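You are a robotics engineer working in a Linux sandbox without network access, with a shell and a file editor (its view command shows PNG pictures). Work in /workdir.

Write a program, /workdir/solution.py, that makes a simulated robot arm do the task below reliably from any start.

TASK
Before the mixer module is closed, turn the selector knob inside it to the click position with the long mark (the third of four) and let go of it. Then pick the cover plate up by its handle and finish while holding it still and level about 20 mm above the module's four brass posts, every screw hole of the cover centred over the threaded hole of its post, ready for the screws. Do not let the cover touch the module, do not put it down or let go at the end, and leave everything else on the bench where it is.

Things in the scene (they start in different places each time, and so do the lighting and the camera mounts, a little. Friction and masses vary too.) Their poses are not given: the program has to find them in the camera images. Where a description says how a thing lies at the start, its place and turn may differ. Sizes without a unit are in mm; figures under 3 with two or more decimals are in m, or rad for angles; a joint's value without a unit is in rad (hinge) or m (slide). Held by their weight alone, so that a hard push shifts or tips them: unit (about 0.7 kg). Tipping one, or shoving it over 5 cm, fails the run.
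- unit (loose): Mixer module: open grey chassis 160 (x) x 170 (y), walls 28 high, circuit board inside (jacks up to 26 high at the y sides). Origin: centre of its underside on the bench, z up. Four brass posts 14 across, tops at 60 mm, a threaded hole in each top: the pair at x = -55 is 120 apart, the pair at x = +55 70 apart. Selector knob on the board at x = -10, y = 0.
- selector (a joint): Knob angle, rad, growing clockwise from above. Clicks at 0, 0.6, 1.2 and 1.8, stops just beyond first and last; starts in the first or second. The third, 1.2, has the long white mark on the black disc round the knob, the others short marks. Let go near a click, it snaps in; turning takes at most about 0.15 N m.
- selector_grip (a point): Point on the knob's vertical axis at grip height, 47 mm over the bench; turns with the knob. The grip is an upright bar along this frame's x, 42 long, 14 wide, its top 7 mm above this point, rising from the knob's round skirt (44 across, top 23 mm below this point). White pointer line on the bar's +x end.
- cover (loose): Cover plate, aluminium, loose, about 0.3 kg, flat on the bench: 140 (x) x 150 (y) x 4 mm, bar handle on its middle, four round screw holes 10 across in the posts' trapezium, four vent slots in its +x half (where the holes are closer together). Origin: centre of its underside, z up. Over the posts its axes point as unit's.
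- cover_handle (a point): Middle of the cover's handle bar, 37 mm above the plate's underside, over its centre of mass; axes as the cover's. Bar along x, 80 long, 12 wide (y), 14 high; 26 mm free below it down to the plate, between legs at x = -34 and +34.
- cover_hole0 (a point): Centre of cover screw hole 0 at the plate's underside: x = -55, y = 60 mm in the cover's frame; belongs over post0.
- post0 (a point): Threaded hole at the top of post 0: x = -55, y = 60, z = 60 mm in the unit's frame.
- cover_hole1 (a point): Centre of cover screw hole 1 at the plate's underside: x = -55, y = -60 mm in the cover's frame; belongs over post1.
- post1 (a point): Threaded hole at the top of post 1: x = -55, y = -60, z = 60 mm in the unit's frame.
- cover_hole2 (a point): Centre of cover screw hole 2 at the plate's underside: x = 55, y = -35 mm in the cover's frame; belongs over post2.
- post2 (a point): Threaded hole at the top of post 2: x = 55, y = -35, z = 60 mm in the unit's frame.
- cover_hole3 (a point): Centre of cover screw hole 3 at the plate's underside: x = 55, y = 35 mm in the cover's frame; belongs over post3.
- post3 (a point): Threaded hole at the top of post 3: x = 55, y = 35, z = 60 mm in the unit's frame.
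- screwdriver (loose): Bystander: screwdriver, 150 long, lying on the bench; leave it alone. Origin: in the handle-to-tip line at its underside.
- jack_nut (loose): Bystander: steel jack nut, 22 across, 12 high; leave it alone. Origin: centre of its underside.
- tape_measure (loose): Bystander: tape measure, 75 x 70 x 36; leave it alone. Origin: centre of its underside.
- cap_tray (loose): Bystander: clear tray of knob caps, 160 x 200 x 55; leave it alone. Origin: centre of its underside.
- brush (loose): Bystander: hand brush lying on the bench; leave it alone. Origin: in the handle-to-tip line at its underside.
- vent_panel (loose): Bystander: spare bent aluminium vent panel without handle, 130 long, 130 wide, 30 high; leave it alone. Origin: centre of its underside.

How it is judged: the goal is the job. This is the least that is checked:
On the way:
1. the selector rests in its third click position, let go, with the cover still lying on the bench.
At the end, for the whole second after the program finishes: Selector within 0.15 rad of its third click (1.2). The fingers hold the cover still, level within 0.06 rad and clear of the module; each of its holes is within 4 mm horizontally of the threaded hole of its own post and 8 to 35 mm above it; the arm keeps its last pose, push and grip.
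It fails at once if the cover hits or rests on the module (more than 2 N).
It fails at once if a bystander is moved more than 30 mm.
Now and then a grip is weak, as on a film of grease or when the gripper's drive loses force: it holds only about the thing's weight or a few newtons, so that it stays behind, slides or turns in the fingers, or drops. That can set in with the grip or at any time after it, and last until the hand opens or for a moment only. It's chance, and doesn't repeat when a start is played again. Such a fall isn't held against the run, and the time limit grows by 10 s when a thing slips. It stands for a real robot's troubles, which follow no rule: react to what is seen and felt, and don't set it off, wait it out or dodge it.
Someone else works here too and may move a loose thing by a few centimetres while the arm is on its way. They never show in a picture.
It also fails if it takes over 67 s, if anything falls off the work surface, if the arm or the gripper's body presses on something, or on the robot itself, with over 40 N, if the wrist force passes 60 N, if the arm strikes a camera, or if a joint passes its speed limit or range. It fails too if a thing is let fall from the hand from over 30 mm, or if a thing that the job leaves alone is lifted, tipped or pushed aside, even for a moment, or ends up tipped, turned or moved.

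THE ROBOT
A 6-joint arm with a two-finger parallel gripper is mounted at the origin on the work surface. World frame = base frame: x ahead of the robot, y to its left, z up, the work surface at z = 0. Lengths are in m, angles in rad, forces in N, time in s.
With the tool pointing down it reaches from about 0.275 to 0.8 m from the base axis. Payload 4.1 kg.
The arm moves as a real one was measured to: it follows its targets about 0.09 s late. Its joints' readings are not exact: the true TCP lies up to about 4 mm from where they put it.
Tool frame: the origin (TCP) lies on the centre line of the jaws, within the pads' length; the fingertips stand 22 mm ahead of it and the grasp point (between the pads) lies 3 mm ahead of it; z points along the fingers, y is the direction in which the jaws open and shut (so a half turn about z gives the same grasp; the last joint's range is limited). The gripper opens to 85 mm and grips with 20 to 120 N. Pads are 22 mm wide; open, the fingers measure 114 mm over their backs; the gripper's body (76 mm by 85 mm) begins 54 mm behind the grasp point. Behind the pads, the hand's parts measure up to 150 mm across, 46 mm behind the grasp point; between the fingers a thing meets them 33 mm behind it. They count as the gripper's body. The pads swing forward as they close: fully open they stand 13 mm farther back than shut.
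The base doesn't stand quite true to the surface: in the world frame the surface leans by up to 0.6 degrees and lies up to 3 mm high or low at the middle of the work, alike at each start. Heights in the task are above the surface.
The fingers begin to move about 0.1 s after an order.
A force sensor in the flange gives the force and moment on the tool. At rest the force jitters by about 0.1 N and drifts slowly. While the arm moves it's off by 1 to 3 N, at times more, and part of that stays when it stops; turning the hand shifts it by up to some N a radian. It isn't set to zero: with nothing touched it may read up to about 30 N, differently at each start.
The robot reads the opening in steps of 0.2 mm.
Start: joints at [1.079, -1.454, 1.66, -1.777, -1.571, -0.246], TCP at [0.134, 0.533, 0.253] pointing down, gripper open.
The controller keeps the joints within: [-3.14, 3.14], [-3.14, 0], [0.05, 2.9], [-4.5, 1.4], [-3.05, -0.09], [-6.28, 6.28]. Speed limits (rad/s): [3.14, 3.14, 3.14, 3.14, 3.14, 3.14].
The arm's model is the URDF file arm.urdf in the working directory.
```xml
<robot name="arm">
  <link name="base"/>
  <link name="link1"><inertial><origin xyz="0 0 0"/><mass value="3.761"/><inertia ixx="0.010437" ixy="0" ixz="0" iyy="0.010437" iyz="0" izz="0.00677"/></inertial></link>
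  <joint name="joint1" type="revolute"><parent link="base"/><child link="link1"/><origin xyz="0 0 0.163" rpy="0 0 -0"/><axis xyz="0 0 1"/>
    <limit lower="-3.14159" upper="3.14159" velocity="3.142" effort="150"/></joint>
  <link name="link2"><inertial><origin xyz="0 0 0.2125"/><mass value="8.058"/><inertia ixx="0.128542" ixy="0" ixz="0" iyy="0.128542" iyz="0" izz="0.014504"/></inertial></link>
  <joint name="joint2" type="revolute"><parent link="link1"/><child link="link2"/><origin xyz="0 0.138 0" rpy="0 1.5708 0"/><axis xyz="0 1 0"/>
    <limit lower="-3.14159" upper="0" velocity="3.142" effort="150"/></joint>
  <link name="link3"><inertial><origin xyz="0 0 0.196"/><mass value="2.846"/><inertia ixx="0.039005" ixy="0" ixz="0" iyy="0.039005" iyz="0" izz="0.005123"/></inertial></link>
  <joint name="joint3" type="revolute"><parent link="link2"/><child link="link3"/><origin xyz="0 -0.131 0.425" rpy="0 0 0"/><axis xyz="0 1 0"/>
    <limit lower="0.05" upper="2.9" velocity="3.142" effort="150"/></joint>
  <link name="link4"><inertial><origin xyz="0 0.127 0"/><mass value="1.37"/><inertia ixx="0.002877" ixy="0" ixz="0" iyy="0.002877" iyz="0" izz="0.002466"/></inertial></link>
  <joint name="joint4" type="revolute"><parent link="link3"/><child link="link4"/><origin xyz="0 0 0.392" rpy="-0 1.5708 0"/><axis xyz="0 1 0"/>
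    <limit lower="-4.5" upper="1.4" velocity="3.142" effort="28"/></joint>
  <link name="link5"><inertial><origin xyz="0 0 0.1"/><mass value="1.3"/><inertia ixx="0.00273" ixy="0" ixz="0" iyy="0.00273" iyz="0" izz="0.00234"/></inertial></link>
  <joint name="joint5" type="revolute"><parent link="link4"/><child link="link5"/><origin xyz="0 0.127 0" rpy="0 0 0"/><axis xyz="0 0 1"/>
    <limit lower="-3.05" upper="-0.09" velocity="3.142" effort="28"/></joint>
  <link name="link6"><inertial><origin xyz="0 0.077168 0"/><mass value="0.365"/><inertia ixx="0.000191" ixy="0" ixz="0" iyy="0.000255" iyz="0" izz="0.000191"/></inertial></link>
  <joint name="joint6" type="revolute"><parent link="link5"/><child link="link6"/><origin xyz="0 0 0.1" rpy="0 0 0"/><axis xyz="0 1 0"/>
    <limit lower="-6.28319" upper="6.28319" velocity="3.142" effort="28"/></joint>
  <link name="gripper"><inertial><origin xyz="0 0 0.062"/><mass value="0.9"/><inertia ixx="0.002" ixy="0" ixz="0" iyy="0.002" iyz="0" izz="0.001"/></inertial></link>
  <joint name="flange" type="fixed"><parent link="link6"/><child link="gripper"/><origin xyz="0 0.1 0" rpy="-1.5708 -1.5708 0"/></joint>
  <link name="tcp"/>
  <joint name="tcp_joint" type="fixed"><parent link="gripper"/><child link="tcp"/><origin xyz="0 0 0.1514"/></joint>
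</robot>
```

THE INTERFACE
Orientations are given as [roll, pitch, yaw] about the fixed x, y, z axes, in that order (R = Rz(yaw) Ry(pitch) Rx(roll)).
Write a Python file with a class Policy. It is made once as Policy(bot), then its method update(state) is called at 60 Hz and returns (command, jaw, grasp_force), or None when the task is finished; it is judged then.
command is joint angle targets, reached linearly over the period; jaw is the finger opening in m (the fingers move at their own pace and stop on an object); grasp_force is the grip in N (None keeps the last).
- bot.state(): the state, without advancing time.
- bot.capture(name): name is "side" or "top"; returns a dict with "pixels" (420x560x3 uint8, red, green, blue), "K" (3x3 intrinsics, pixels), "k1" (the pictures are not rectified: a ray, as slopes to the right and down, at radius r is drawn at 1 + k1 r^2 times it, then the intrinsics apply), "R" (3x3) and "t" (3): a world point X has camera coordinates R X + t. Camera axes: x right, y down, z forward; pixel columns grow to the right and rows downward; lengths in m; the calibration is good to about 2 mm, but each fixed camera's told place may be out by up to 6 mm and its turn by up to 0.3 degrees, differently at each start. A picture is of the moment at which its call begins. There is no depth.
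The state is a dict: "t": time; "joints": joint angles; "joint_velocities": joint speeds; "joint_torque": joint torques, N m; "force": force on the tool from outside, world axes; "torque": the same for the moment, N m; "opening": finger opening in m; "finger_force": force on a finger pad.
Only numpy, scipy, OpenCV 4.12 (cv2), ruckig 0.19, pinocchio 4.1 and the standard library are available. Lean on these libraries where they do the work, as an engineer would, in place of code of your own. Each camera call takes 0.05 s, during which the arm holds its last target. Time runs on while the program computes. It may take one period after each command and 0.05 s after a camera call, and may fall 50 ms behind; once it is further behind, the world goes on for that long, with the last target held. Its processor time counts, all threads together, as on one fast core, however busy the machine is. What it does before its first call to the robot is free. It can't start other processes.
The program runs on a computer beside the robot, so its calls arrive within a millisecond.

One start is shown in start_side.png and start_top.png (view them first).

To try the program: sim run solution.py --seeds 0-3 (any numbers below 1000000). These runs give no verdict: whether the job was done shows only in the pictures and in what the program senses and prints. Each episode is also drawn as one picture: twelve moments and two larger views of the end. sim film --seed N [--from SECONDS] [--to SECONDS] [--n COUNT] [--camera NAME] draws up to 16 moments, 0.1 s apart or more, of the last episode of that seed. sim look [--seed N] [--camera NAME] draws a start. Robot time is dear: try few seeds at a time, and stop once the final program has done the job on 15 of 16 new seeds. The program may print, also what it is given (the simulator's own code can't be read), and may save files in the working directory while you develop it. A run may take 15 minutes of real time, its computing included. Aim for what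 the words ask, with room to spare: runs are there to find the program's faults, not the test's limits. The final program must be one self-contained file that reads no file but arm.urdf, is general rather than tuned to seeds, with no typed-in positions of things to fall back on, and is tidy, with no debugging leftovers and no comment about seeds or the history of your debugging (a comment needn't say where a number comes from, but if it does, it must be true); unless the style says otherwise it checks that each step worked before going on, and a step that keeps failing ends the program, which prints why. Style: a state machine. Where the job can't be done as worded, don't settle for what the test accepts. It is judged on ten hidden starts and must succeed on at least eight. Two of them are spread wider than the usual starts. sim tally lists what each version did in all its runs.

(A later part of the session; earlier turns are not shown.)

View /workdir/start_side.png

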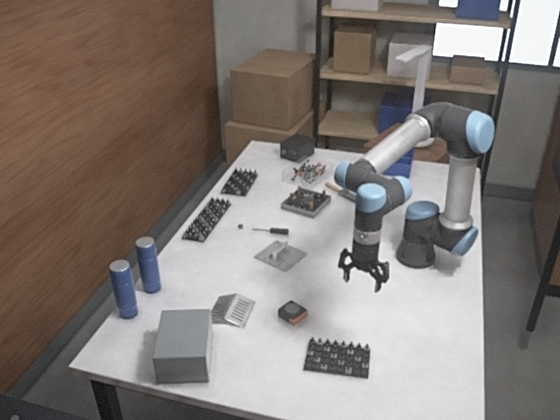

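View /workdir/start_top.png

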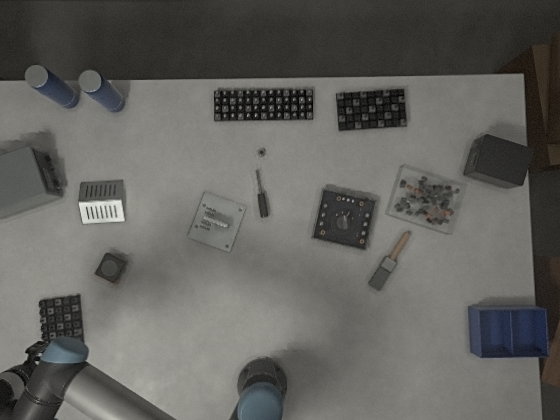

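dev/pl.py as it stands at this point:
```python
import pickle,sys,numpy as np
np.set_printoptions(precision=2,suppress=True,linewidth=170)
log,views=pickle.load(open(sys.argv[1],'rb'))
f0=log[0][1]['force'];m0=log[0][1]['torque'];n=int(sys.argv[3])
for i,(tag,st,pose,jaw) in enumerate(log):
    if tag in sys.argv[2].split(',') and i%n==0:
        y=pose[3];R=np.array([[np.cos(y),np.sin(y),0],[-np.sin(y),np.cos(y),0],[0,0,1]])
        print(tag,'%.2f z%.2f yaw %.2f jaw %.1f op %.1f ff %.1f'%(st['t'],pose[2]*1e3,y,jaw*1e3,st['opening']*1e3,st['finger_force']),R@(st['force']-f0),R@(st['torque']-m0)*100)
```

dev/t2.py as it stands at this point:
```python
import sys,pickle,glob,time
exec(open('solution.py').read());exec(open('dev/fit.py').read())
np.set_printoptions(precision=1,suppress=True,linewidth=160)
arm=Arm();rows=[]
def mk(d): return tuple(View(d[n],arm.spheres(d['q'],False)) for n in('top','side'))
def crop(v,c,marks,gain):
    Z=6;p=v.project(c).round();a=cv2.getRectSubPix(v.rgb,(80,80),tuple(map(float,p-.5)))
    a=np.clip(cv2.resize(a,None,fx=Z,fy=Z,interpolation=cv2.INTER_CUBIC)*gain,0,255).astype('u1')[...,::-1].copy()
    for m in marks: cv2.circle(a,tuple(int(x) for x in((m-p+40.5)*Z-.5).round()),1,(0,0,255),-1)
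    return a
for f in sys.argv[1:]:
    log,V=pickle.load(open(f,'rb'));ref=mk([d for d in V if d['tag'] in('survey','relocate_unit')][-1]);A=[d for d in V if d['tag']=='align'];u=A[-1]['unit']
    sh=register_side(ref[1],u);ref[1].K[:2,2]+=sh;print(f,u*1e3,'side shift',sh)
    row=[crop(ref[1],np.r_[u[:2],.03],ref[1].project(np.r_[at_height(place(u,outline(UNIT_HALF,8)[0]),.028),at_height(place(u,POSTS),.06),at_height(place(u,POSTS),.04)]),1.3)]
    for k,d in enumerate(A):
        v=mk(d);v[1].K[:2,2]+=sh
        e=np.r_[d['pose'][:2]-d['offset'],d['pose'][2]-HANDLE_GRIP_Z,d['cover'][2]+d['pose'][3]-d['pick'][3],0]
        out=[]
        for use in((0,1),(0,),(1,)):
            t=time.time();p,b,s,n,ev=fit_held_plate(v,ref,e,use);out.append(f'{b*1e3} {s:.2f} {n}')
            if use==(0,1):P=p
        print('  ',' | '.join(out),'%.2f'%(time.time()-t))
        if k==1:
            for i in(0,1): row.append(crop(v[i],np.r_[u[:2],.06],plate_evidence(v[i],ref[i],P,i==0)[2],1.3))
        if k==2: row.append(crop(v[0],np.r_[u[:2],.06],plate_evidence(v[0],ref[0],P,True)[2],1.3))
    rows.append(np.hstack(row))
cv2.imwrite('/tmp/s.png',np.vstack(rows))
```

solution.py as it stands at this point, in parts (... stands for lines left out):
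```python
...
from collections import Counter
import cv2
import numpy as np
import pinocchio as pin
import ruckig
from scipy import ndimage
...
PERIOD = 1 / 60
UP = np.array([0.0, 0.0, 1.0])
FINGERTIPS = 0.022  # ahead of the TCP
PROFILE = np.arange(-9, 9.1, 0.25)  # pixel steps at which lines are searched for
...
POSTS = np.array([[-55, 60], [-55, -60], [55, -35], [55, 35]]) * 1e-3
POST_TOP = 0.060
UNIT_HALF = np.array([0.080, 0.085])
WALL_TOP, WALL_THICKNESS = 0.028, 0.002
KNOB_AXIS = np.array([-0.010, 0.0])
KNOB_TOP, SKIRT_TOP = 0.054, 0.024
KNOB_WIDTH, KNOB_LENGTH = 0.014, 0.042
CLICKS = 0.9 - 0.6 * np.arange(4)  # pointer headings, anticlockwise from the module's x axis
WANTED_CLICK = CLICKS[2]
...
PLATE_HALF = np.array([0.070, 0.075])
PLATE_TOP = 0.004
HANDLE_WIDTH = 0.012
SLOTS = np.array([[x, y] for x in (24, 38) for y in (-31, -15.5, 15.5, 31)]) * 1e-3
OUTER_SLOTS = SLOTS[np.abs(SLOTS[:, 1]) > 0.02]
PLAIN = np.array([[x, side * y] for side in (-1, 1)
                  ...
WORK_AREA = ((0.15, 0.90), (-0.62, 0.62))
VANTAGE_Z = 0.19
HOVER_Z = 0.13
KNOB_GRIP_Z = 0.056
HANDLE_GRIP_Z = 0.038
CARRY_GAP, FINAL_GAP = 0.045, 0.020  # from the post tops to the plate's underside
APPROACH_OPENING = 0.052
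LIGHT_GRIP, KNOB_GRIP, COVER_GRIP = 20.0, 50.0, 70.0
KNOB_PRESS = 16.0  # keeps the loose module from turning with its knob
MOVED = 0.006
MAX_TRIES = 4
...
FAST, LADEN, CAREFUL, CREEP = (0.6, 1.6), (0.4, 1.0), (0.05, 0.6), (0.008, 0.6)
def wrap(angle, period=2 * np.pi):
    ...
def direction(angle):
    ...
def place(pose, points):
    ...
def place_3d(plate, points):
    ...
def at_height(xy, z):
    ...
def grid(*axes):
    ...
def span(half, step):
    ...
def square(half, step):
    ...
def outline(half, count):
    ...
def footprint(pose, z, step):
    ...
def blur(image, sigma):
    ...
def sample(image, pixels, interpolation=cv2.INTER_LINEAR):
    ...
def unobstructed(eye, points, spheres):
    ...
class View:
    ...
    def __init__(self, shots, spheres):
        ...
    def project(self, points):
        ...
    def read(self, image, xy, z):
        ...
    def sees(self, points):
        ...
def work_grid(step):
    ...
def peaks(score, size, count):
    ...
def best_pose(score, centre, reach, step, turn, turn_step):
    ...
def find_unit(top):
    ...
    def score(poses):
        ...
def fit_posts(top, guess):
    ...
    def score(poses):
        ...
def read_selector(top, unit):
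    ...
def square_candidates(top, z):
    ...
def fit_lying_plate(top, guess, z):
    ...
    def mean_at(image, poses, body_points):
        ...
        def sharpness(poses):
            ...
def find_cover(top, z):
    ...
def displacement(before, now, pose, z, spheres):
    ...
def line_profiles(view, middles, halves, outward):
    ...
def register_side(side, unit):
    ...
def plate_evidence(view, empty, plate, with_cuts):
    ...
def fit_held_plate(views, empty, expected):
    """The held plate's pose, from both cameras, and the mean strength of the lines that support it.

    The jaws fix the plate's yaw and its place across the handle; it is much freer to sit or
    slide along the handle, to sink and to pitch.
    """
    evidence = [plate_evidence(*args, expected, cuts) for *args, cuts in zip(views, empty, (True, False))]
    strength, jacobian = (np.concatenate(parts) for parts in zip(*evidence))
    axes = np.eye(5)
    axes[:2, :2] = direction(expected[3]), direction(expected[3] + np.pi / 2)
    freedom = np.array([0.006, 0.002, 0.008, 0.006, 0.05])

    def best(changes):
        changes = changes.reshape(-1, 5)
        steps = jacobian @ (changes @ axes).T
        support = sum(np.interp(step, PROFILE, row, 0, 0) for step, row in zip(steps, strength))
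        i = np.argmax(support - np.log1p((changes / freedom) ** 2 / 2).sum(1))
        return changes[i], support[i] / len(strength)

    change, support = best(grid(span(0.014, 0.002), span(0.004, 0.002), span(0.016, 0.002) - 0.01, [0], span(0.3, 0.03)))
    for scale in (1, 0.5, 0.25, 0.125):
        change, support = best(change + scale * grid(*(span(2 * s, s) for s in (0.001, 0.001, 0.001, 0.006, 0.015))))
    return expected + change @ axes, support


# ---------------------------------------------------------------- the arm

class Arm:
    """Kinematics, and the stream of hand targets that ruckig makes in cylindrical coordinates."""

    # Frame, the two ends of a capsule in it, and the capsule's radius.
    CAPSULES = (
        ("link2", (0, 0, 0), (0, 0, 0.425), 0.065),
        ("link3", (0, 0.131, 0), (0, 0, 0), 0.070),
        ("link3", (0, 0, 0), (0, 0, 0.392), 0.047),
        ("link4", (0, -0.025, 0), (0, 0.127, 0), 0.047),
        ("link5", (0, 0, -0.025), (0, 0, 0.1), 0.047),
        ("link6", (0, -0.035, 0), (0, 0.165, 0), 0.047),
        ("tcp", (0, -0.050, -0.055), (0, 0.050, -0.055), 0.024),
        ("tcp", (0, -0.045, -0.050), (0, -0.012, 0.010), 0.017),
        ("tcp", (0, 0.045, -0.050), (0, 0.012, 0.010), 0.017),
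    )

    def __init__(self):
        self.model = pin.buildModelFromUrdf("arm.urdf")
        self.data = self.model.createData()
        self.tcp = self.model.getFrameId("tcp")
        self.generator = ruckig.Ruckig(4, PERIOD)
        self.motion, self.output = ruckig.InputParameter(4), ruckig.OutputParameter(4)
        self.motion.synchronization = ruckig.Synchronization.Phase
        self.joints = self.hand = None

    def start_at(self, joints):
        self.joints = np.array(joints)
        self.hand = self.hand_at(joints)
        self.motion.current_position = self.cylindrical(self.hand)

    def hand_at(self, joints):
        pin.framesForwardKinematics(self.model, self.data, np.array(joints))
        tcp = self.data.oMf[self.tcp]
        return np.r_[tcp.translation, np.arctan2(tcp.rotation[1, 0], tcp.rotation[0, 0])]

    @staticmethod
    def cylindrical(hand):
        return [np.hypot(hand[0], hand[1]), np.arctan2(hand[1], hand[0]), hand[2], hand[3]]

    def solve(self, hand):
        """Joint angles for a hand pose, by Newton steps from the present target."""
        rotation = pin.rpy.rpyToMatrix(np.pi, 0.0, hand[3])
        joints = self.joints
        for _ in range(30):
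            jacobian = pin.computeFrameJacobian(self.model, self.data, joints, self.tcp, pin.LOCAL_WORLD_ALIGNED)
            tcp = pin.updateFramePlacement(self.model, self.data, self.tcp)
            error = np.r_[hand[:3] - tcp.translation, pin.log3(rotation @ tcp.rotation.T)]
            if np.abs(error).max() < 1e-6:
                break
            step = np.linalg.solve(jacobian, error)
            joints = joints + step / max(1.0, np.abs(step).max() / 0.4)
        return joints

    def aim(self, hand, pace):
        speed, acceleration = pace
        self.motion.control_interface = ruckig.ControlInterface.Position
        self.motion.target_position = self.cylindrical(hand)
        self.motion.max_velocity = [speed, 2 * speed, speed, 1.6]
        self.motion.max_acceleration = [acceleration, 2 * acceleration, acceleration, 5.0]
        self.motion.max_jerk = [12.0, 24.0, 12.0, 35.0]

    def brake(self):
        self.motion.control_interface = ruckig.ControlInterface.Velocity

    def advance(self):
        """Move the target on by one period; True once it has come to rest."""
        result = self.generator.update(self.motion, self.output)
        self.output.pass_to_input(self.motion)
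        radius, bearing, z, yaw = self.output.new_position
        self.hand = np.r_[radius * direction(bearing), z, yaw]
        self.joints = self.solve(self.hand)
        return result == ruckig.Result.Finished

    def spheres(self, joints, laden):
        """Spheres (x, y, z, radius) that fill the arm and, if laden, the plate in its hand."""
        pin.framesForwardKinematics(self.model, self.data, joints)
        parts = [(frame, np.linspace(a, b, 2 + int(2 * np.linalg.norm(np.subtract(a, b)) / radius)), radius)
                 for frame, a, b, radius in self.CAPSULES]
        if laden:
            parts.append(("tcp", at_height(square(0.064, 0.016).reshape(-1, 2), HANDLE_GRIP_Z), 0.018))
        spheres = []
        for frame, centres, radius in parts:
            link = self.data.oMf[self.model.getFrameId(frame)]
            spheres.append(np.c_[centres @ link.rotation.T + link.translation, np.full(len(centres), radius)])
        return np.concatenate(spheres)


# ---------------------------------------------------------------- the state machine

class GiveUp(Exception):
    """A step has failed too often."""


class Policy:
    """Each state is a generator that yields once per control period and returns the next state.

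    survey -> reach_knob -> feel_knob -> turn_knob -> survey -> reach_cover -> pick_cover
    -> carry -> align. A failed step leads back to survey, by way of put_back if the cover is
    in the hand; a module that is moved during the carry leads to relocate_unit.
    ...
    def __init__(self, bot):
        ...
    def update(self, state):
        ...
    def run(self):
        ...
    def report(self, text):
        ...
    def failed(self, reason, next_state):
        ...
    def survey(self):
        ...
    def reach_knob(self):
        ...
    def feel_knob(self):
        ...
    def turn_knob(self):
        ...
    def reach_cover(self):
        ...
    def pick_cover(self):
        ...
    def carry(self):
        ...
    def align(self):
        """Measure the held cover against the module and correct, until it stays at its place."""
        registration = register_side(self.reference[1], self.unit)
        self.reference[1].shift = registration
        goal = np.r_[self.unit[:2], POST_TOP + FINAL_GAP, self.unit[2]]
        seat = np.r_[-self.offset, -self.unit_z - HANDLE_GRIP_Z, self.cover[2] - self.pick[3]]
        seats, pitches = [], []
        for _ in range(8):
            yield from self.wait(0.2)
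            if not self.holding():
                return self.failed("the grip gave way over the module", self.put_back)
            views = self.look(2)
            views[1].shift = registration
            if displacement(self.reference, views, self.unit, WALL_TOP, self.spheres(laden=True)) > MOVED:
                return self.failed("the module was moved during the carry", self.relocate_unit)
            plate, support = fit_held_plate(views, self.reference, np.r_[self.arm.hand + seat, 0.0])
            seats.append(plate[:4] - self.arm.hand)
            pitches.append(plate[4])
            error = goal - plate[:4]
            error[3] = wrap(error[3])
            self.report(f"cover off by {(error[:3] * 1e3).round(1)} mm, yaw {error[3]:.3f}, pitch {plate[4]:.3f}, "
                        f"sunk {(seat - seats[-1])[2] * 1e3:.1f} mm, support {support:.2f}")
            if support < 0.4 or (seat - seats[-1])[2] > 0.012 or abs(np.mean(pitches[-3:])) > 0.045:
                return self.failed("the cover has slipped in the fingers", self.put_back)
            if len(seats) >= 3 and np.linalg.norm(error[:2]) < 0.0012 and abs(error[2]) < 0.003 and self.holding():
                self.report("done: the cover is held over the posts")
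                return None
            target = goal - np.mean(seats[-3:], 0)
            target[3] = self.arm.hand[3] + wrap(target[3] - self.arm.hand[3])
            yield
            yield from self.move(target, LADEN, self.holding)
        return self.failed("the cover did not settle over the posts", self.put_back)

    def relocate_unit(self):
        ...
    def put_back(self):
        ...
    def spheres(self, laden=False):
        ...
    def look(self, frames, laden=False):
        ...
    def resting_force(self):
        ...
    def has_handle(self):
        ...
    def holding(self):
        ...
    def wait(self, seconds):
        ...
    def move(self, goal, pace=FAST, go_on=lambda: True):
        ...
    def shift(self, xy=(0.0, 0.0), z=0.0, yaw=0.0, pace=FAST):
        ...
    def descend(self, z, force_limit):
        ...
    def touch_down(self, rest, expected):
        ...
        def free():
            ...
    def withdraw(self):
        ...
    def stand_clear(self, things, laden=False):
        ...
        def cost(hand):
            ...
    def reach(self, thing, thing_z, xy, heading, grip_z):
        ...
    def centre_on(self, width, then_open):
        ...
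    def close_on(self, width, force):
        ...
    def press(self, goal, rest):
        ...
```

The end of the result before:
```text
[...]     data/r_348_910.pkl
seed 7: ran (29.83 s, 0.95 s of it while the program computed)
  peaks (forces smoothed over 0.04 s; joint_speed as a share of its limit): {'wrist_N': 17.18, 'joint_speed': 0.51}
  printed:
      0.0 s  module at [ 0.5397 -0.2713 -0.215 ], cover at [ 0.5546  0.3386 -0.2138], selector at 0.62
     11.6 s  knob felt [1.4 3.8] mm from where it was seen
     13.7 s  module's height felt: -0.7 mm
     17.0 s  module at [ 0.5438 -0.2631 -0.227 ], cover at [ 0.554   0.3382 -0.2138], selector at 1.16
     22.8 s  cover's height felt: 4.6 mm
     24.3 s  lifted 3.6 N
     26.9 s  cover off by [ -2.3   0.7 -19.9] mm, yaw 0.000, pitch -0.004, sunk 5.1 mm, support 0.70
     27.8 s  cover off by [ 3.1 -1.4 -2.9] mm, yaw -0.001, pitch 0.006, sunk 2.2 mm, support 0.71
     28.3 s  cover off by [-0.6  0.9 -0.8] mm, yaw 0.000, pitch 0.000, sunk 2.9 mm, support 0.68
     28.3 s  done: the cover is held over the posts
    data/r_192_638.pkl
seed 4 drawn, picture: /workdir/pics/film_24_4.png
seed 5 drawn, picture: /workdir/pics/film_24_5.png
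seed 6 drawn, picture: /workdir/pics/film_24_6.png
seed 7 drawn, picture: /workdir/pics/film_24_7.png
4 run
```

```bash
cd /workdir; python3 dev/pl.py data/r_348_910.pkl turn_knob 6
cat > dev/t2.py <<'E'
import sys,pickle,glob,time,os
exec(open(os.environ.get('S','solution.py')).read())
np.set_printoptions(precision=1,suppress=True,linewidth=200)
arm=Arm();rows=[]
def mk(d): return tuple(View(d[n],arm.spheres(d['q'],False)) for n in('top','side'))
def crop(v,c,marks,gain):
    Z=6;p=v.project(c).round();a=cv2.getRectSubPix(v.rgb,(80,80),tuple(map(float,p-.5)))
    a=np.clip(cv2.resize(a,None,fx=Z,fy=Z,interpolation=cv2.INTER_CUBIC)*gain,0,255).astype('u1')[...,::-1].copy()
    for m in marks: cv2.circle(a,tuple(int(x) for x in((m-p+40.5)*Z-.5).round()),1,(0,0,255),-1)
    return a
pe=plate_evidence
for f in sys.argv[1:]:
    log,V=pickle.load(open(f,'rb'));print(f)
    for d in V:
        if d['tag'] in('survey','relocate_unit'): ref=mk(d);new=True
        if d['tag']!='align':continue
        u=d['unit']
        if new: sh=register_side(ref[1],u);ref[1].shift=sh;print(' unit',u*1e3,sh)
        v=mk(d);v[1].shift=sh
        e=np.r_[d['pose'][:2]-d['offset'],d['pose'][2]-HANDLE_GRIP_Z-d['unit_z'],d['cover'][2]+d['pose'][3]-d['pick'][3],0]
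        out=[]
        for use in((True,False),(True,),(False,)):
            plate_evidence=lambda a,b,c,cuts:tuple(x[:None if cuts in use else 0] for x in pe(a,b,c,cuts))
            p,s=fit_held_plate(v,ref,e)[:2];b=p-e;b[:2]=place([0,0,-e[3]],b[:2]);out.append(f'{str(b*1e3):32s} {s:.2f}')
            if len(use)==2:P=p
        print('  ',' | '.join(out))
        if new:
            m=place_3d(P,at_height(np.r_[outline(PLATE_HALF,8)[0],POSTS],.002))
            rows+=[crop(w,np.r_[u[:2],.06],w.project(m),1.3) for w in v]
        new=False
rows+=[rows[0]*0]*(-len(rows)%4)
cv2.imwrite('/tmp/s.png',np.vstack([np.hstack(rows[i:i+4]) for i in range(0,len(rows),4)]))
E
python3 dev/t2.py data/r_*
```

View /tmp/s.png

```text
turn_knob 10.84 z56.00 yaw 0.20 jaw 22.0 op 55.9 ff 0.0 [ 2.22 -5.99  0.05] [-18.35  -0.73 -16.27]
turn_knob 10.94 z56.00 yaw 0.20 jaw 22.0 op 42.8 ff 0.0 [ 2.01 -5.98  0.18] [-17.68  -1.81 -17.88]
turn_knob 11.04 z56.00 yaw 0.20 jaw 22.0 op 27.7 ff 0.0 [ 2.03 -5.98  0.35] [-16.33  -2.95 -17.42]
turn_knob 11.14 z55.41 yaw 0.20 jaw 22.0 op 22.0 ff 0.0 [ 2.24 -6.1   0.28] [-17.89  -0.89 -18.5 ]
turn_knob 11.24 z54.61 yaw 0.20 jaw 22.0 op 22.0 ff 0.0 [ 2.07 -6.16  0.24] [-17.87  -0.93 -16.74]
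turn_knob 11.34 z53.81 yaw 0.20 jaw 22.0 op 22.0 ff 0.0 [ 2.34 -5.88  0.65] [-19.61  -0.71 -16.08]
turn_knob 11.44 z53.01 yaw 0.20 jaw 22.0 op 22.0 ff 0.0 [ 2.14 -5.89  0.44] [-17.47  -0.24 -16.96]
turn_knob 11.54 z52.21 yaw 0.20 jaw 22.0 op 22.0 ff 0.0 [ 2.46 -5.79  0.72] [-18.18  -0.32 -18.65]
turn_knob 11.64 z51.41 yaw 0.20 jaw 22.0 op 22.0 ff 0.0 [ 2.42 -6.13  0.47] [-17.25  -0.8  -16.51]
turn_knob 11.74 z50.61 yaw 0.20 jaw 22.0 op 22.0 ff 0.0 [ 2.55 -5.87  0.65] [-17.76  -1.58 -16.23]
turn_knob 11.84 z49.81 yaw 0.20 jaw 22.0 op 22.0 ff 0.0 [ 2.82 -6.16  0.46] [-18.71  -2.61 -16.21]
turn_knob 11.94 z49.20 yaw 0.20 jaw 22.0 op 22.0 ff 4.8 [-1.28 -6.51 10.17] [-14.61  92.04 -14.87]
turn_knob 12.04 z49.20 yaw 0.20 jaw 0.0 op 22.0 ff 6.5 [-3.06 -6.58 13.57] [-23.52 141.16 -12.28]
turn_knob 12.14 z49.20 yaw 0.20 jaw 0.0 op 13.3 ff 55.3 [-1.13 -7.11 15.07] [-30.93  88.14 -18.76]
turn_knob 12.24 z49.20 yaw 0.20 jaw 0.0 op 13.3 ff 55.3 [ 0.3  -7.64 13.77] [-36.93  52.63 -18.56]
turn_knob 12.34 z49.17 yaw 0.20 jaw 0.0 op 13.3 ff 55.3 [ 0.23 -7.78 14.23] [-38.44  56.97 -18.17]
turn_knob 12.44 z49.14 yaw 0.20 jaw 0.0 op 13.3 ff 55.4 [-0.17 -7.85 14.93] [-39.31  64.45 -18.61]
turn_knob 12.54 z49.14 yaw 0.20 jaw 0.0 op 13.3 ff 55.4 [-0.44 -8.07 15.19] [-39.52  68.23 -19.37]
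turn_knob 12.64 z49.14 yaw 0.17 jaw 0.0 op 13.3 ff 55.5 [ 0.01 -8.78 15.34] [-51.87  71.23 -10.16]
turn_knob 12.74 z49.13 yaw 0.08 jaw 0.0 op 13.3 ff 55.7 [-0.36 -8.71 16.48] [-70.35  65.74  -5.37]
turn_knob 12.84 z49.13 yaw -0.04 jaw 0.0 op 13.3 ff 55.6 [ 0.16 -9.71 14.7 ] [-94.65  58.13  -9.23]
turn_knob 12.94 z49.12 yaw -0.18 jaw 0.0 op 13.3 ff 56.0 [  3.36 -11.34  17.98] [-138.77   56.31  -11.9 ]
turn_knob 13.04 z49.11 yaw -0.30 jaw 0.0 op 13.3 ff 55.7 [  4.47 -12.44  14.33] [-140.68   30.05  -17.22]
turn_knob 13.14 z49.11 yaw -0.37 jaw 0.0 op 13.3 ff 55.6 [  5.4  -10.76  15.41] [-156.61   29.89  -21.01]
turn_knob 13.24 z49.10 yaw -0.40 jaw 0.0 op 13.3 ff 56.0 [  5.89 -12.17  16.96] [-151.34   15.53  -21.43]
turn_knob 13.34 z49.10 yaw -0.40 jaw 0.0 op 13.3 ff 55.9 [  5.84 -13.13  16.65] [-169.88   26.29  -14.26]
turn_knob 13.44 z49.11 yaw -0.40 jaw 0.0 op 13.3 ff 55.9 [  5.22 -12.96  16.71] [-168.93   25.34  -13.91]
turn_knob 13.54 z49.11 yaw -0.40 jaw 36.0 op 13.3 ff 55.8 [  5.35 -12.98  16.78] [-168.2    22.27  -12.99]
turn_knob 13.64 z49.11 yaw -0.40 jaw 36.0 op 24.1 ff 3.5 [  6.72 -10.56   7.17] [-107.15  -21.43  -14.63]
turn_knob 13.74 z49.11 yaw -0.40 jaw 36.0 op 35.9 ff 0.0 [ 6.22 -6.98  0.09] [-21.46  -9.63 -11.9 ]
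turn_knob 13.84 z49.19 yaw -0.40 jaw 36.0 op 35.9 ff 0.3 [ 6.14 -7.23  0.93] [-29.97 -14.08 -13.06]
turn_knob 13.94 z53.85 yaw -0.40 jaw 36.0 op 35.9 ff 0.0 [ 5.75 -7.08 -0.76] [-24.55 -11.46 -11.98]
turn_knob 14.04 z71.96 yaw -0.40 jaw 36.0 op 35.9 ff 0.0 [ 6.27 -7.71 -2.02] [-21.13 -11.85 -12.52]
turn_knob 14.14 z98.12 yaw -0.40 jaw 36.0 op 35.9 ff 0.0 [ 5.24 -7.13  0.15] [-22.68 -11.21 -11.86]
turn_knob 14.24 z120.43 yaw -0.40 jaw 36.0 op 35.9 ff 0.0 [ 6.33 -7.54  1.08] [-22.38 -11.33 -13.88]
turn_knob 14.34 z129.34 yaw -0.40 jaw 36.0 op 35.9 ff 0.0 [ 5.95 -6.89  2.38] [-18.57 -13.01 -14.46]
data/r_149_798.pkl
 unit [ 600.2 -150.2   47. ] [-1.2  1.3]
   [ 2.5 -0.  -4.4  0.  11.2]       0.72 | [ 1.6 -0.   0.1  0.  -1.9]       0.73 | [ 2.4  0.3 -4.1  0.  11.2]       0.71
   [ 1.1  0.3 -3.9  0.8 11.2]       0.71 | [-2.   0.4 -1.5  0.   0. ]       0.66 | [ 1.1  0.3 -3.9  0.8 11.2]       0.74
   [ 2.3  0.3 -4.1  0.8  9.4]       0.69 | [-2.1  0.1 -1.3  0.   0. ]       0.65 | [ 2.3  0.3 -4.1  1.5  9.4]       0.71
data/r_192_638.pkl
 unit [ 543.8 -263.1 -227. ] [-1.7  0.6]
   [ 2.4 -0.1 -5.1  0.  -3.8]       0.70 | [ 1.5 -0.  -0.1  0.   0. ]       0.83 | [ 1.9  0.2 -4.9  0.  -5.6]       0.64
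   [-1.   0.5 -2.3  0.8  5.6]       0.71 | [-2.   0.4 -0.9  0.8  3.8]       0.85 | [ 1.4  0.1 -2.5  0.   0. ]       0.66
   [ 1.5 -0.5 -2.9  0.   0. ]       0.68 | [ 0.6 -0.4  1.1  0.  -1.9]       0.73 | [ 1.2  0.1 -2.5  0.   1.9]       0.66
data/r_348_910.pkl
 unit [ 485.3  274.8 -111. ] [-1.1 -1.1]
   [ -0.6   1.6  -3.8   0.8 -11.2]  0.80 | [-0.9  0.4  1.8  0.  -1.9]       0.95 | [  0.6   0.4  -5.1   0.  -11.2]  0.71
   [-0.6  1.6 -4.1  0.8 -7.5]       0.81 | [-0.9  0.2  2.3  0.   0. ]       0.97 | [ 0.8  0.4 -5.4  0.  -3.8]       0.72
   [-0.5  1.6 -4.1  0.8 -3.8]       0.82 | [-0.9  0.2  2.3  0.   1.9]       0.97 | [ 1.1  0.4 -5.4  0.8  0. ]       0.72
data/r_816_075.pkl
 unit [415.1 331.7 119. ] [-1.2  0.6]
   [  1.1   0.9  -9.6   0.8 112.5]  0.72 | [ 0.4 -1.  -4.8  0.   3.8]       0.78 | [  2.6   0.2 -10.5   0.8 110.6]  0.72
 unit [415.2 331.9 121. ] [-1.4  0.6]
   [ 8.9  0.9 -4.6  1.5  0. ]       0.67 | [ 5.9 -0.1  0.3  0.8 -1.9]       0.54 | [ 8.1  0.3 -5.1  0.   1.9]       0.75
   [  7.6   0.7  -3.4   0.  -13.1]  0.72 | [ 7.5 -0.1  0.3  0.  -3.8]       0.82 | [ 7.1  0.4 -3.9  0.  -3.8]       0.67
   [ 7.9  0.9 -3.6  0.  -1.9]       0.73 | [7.5 0.  0.  0.  0. ]            0.82 | [ 7.9  0.4 -4.   0.  -1.9]       0.68
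```

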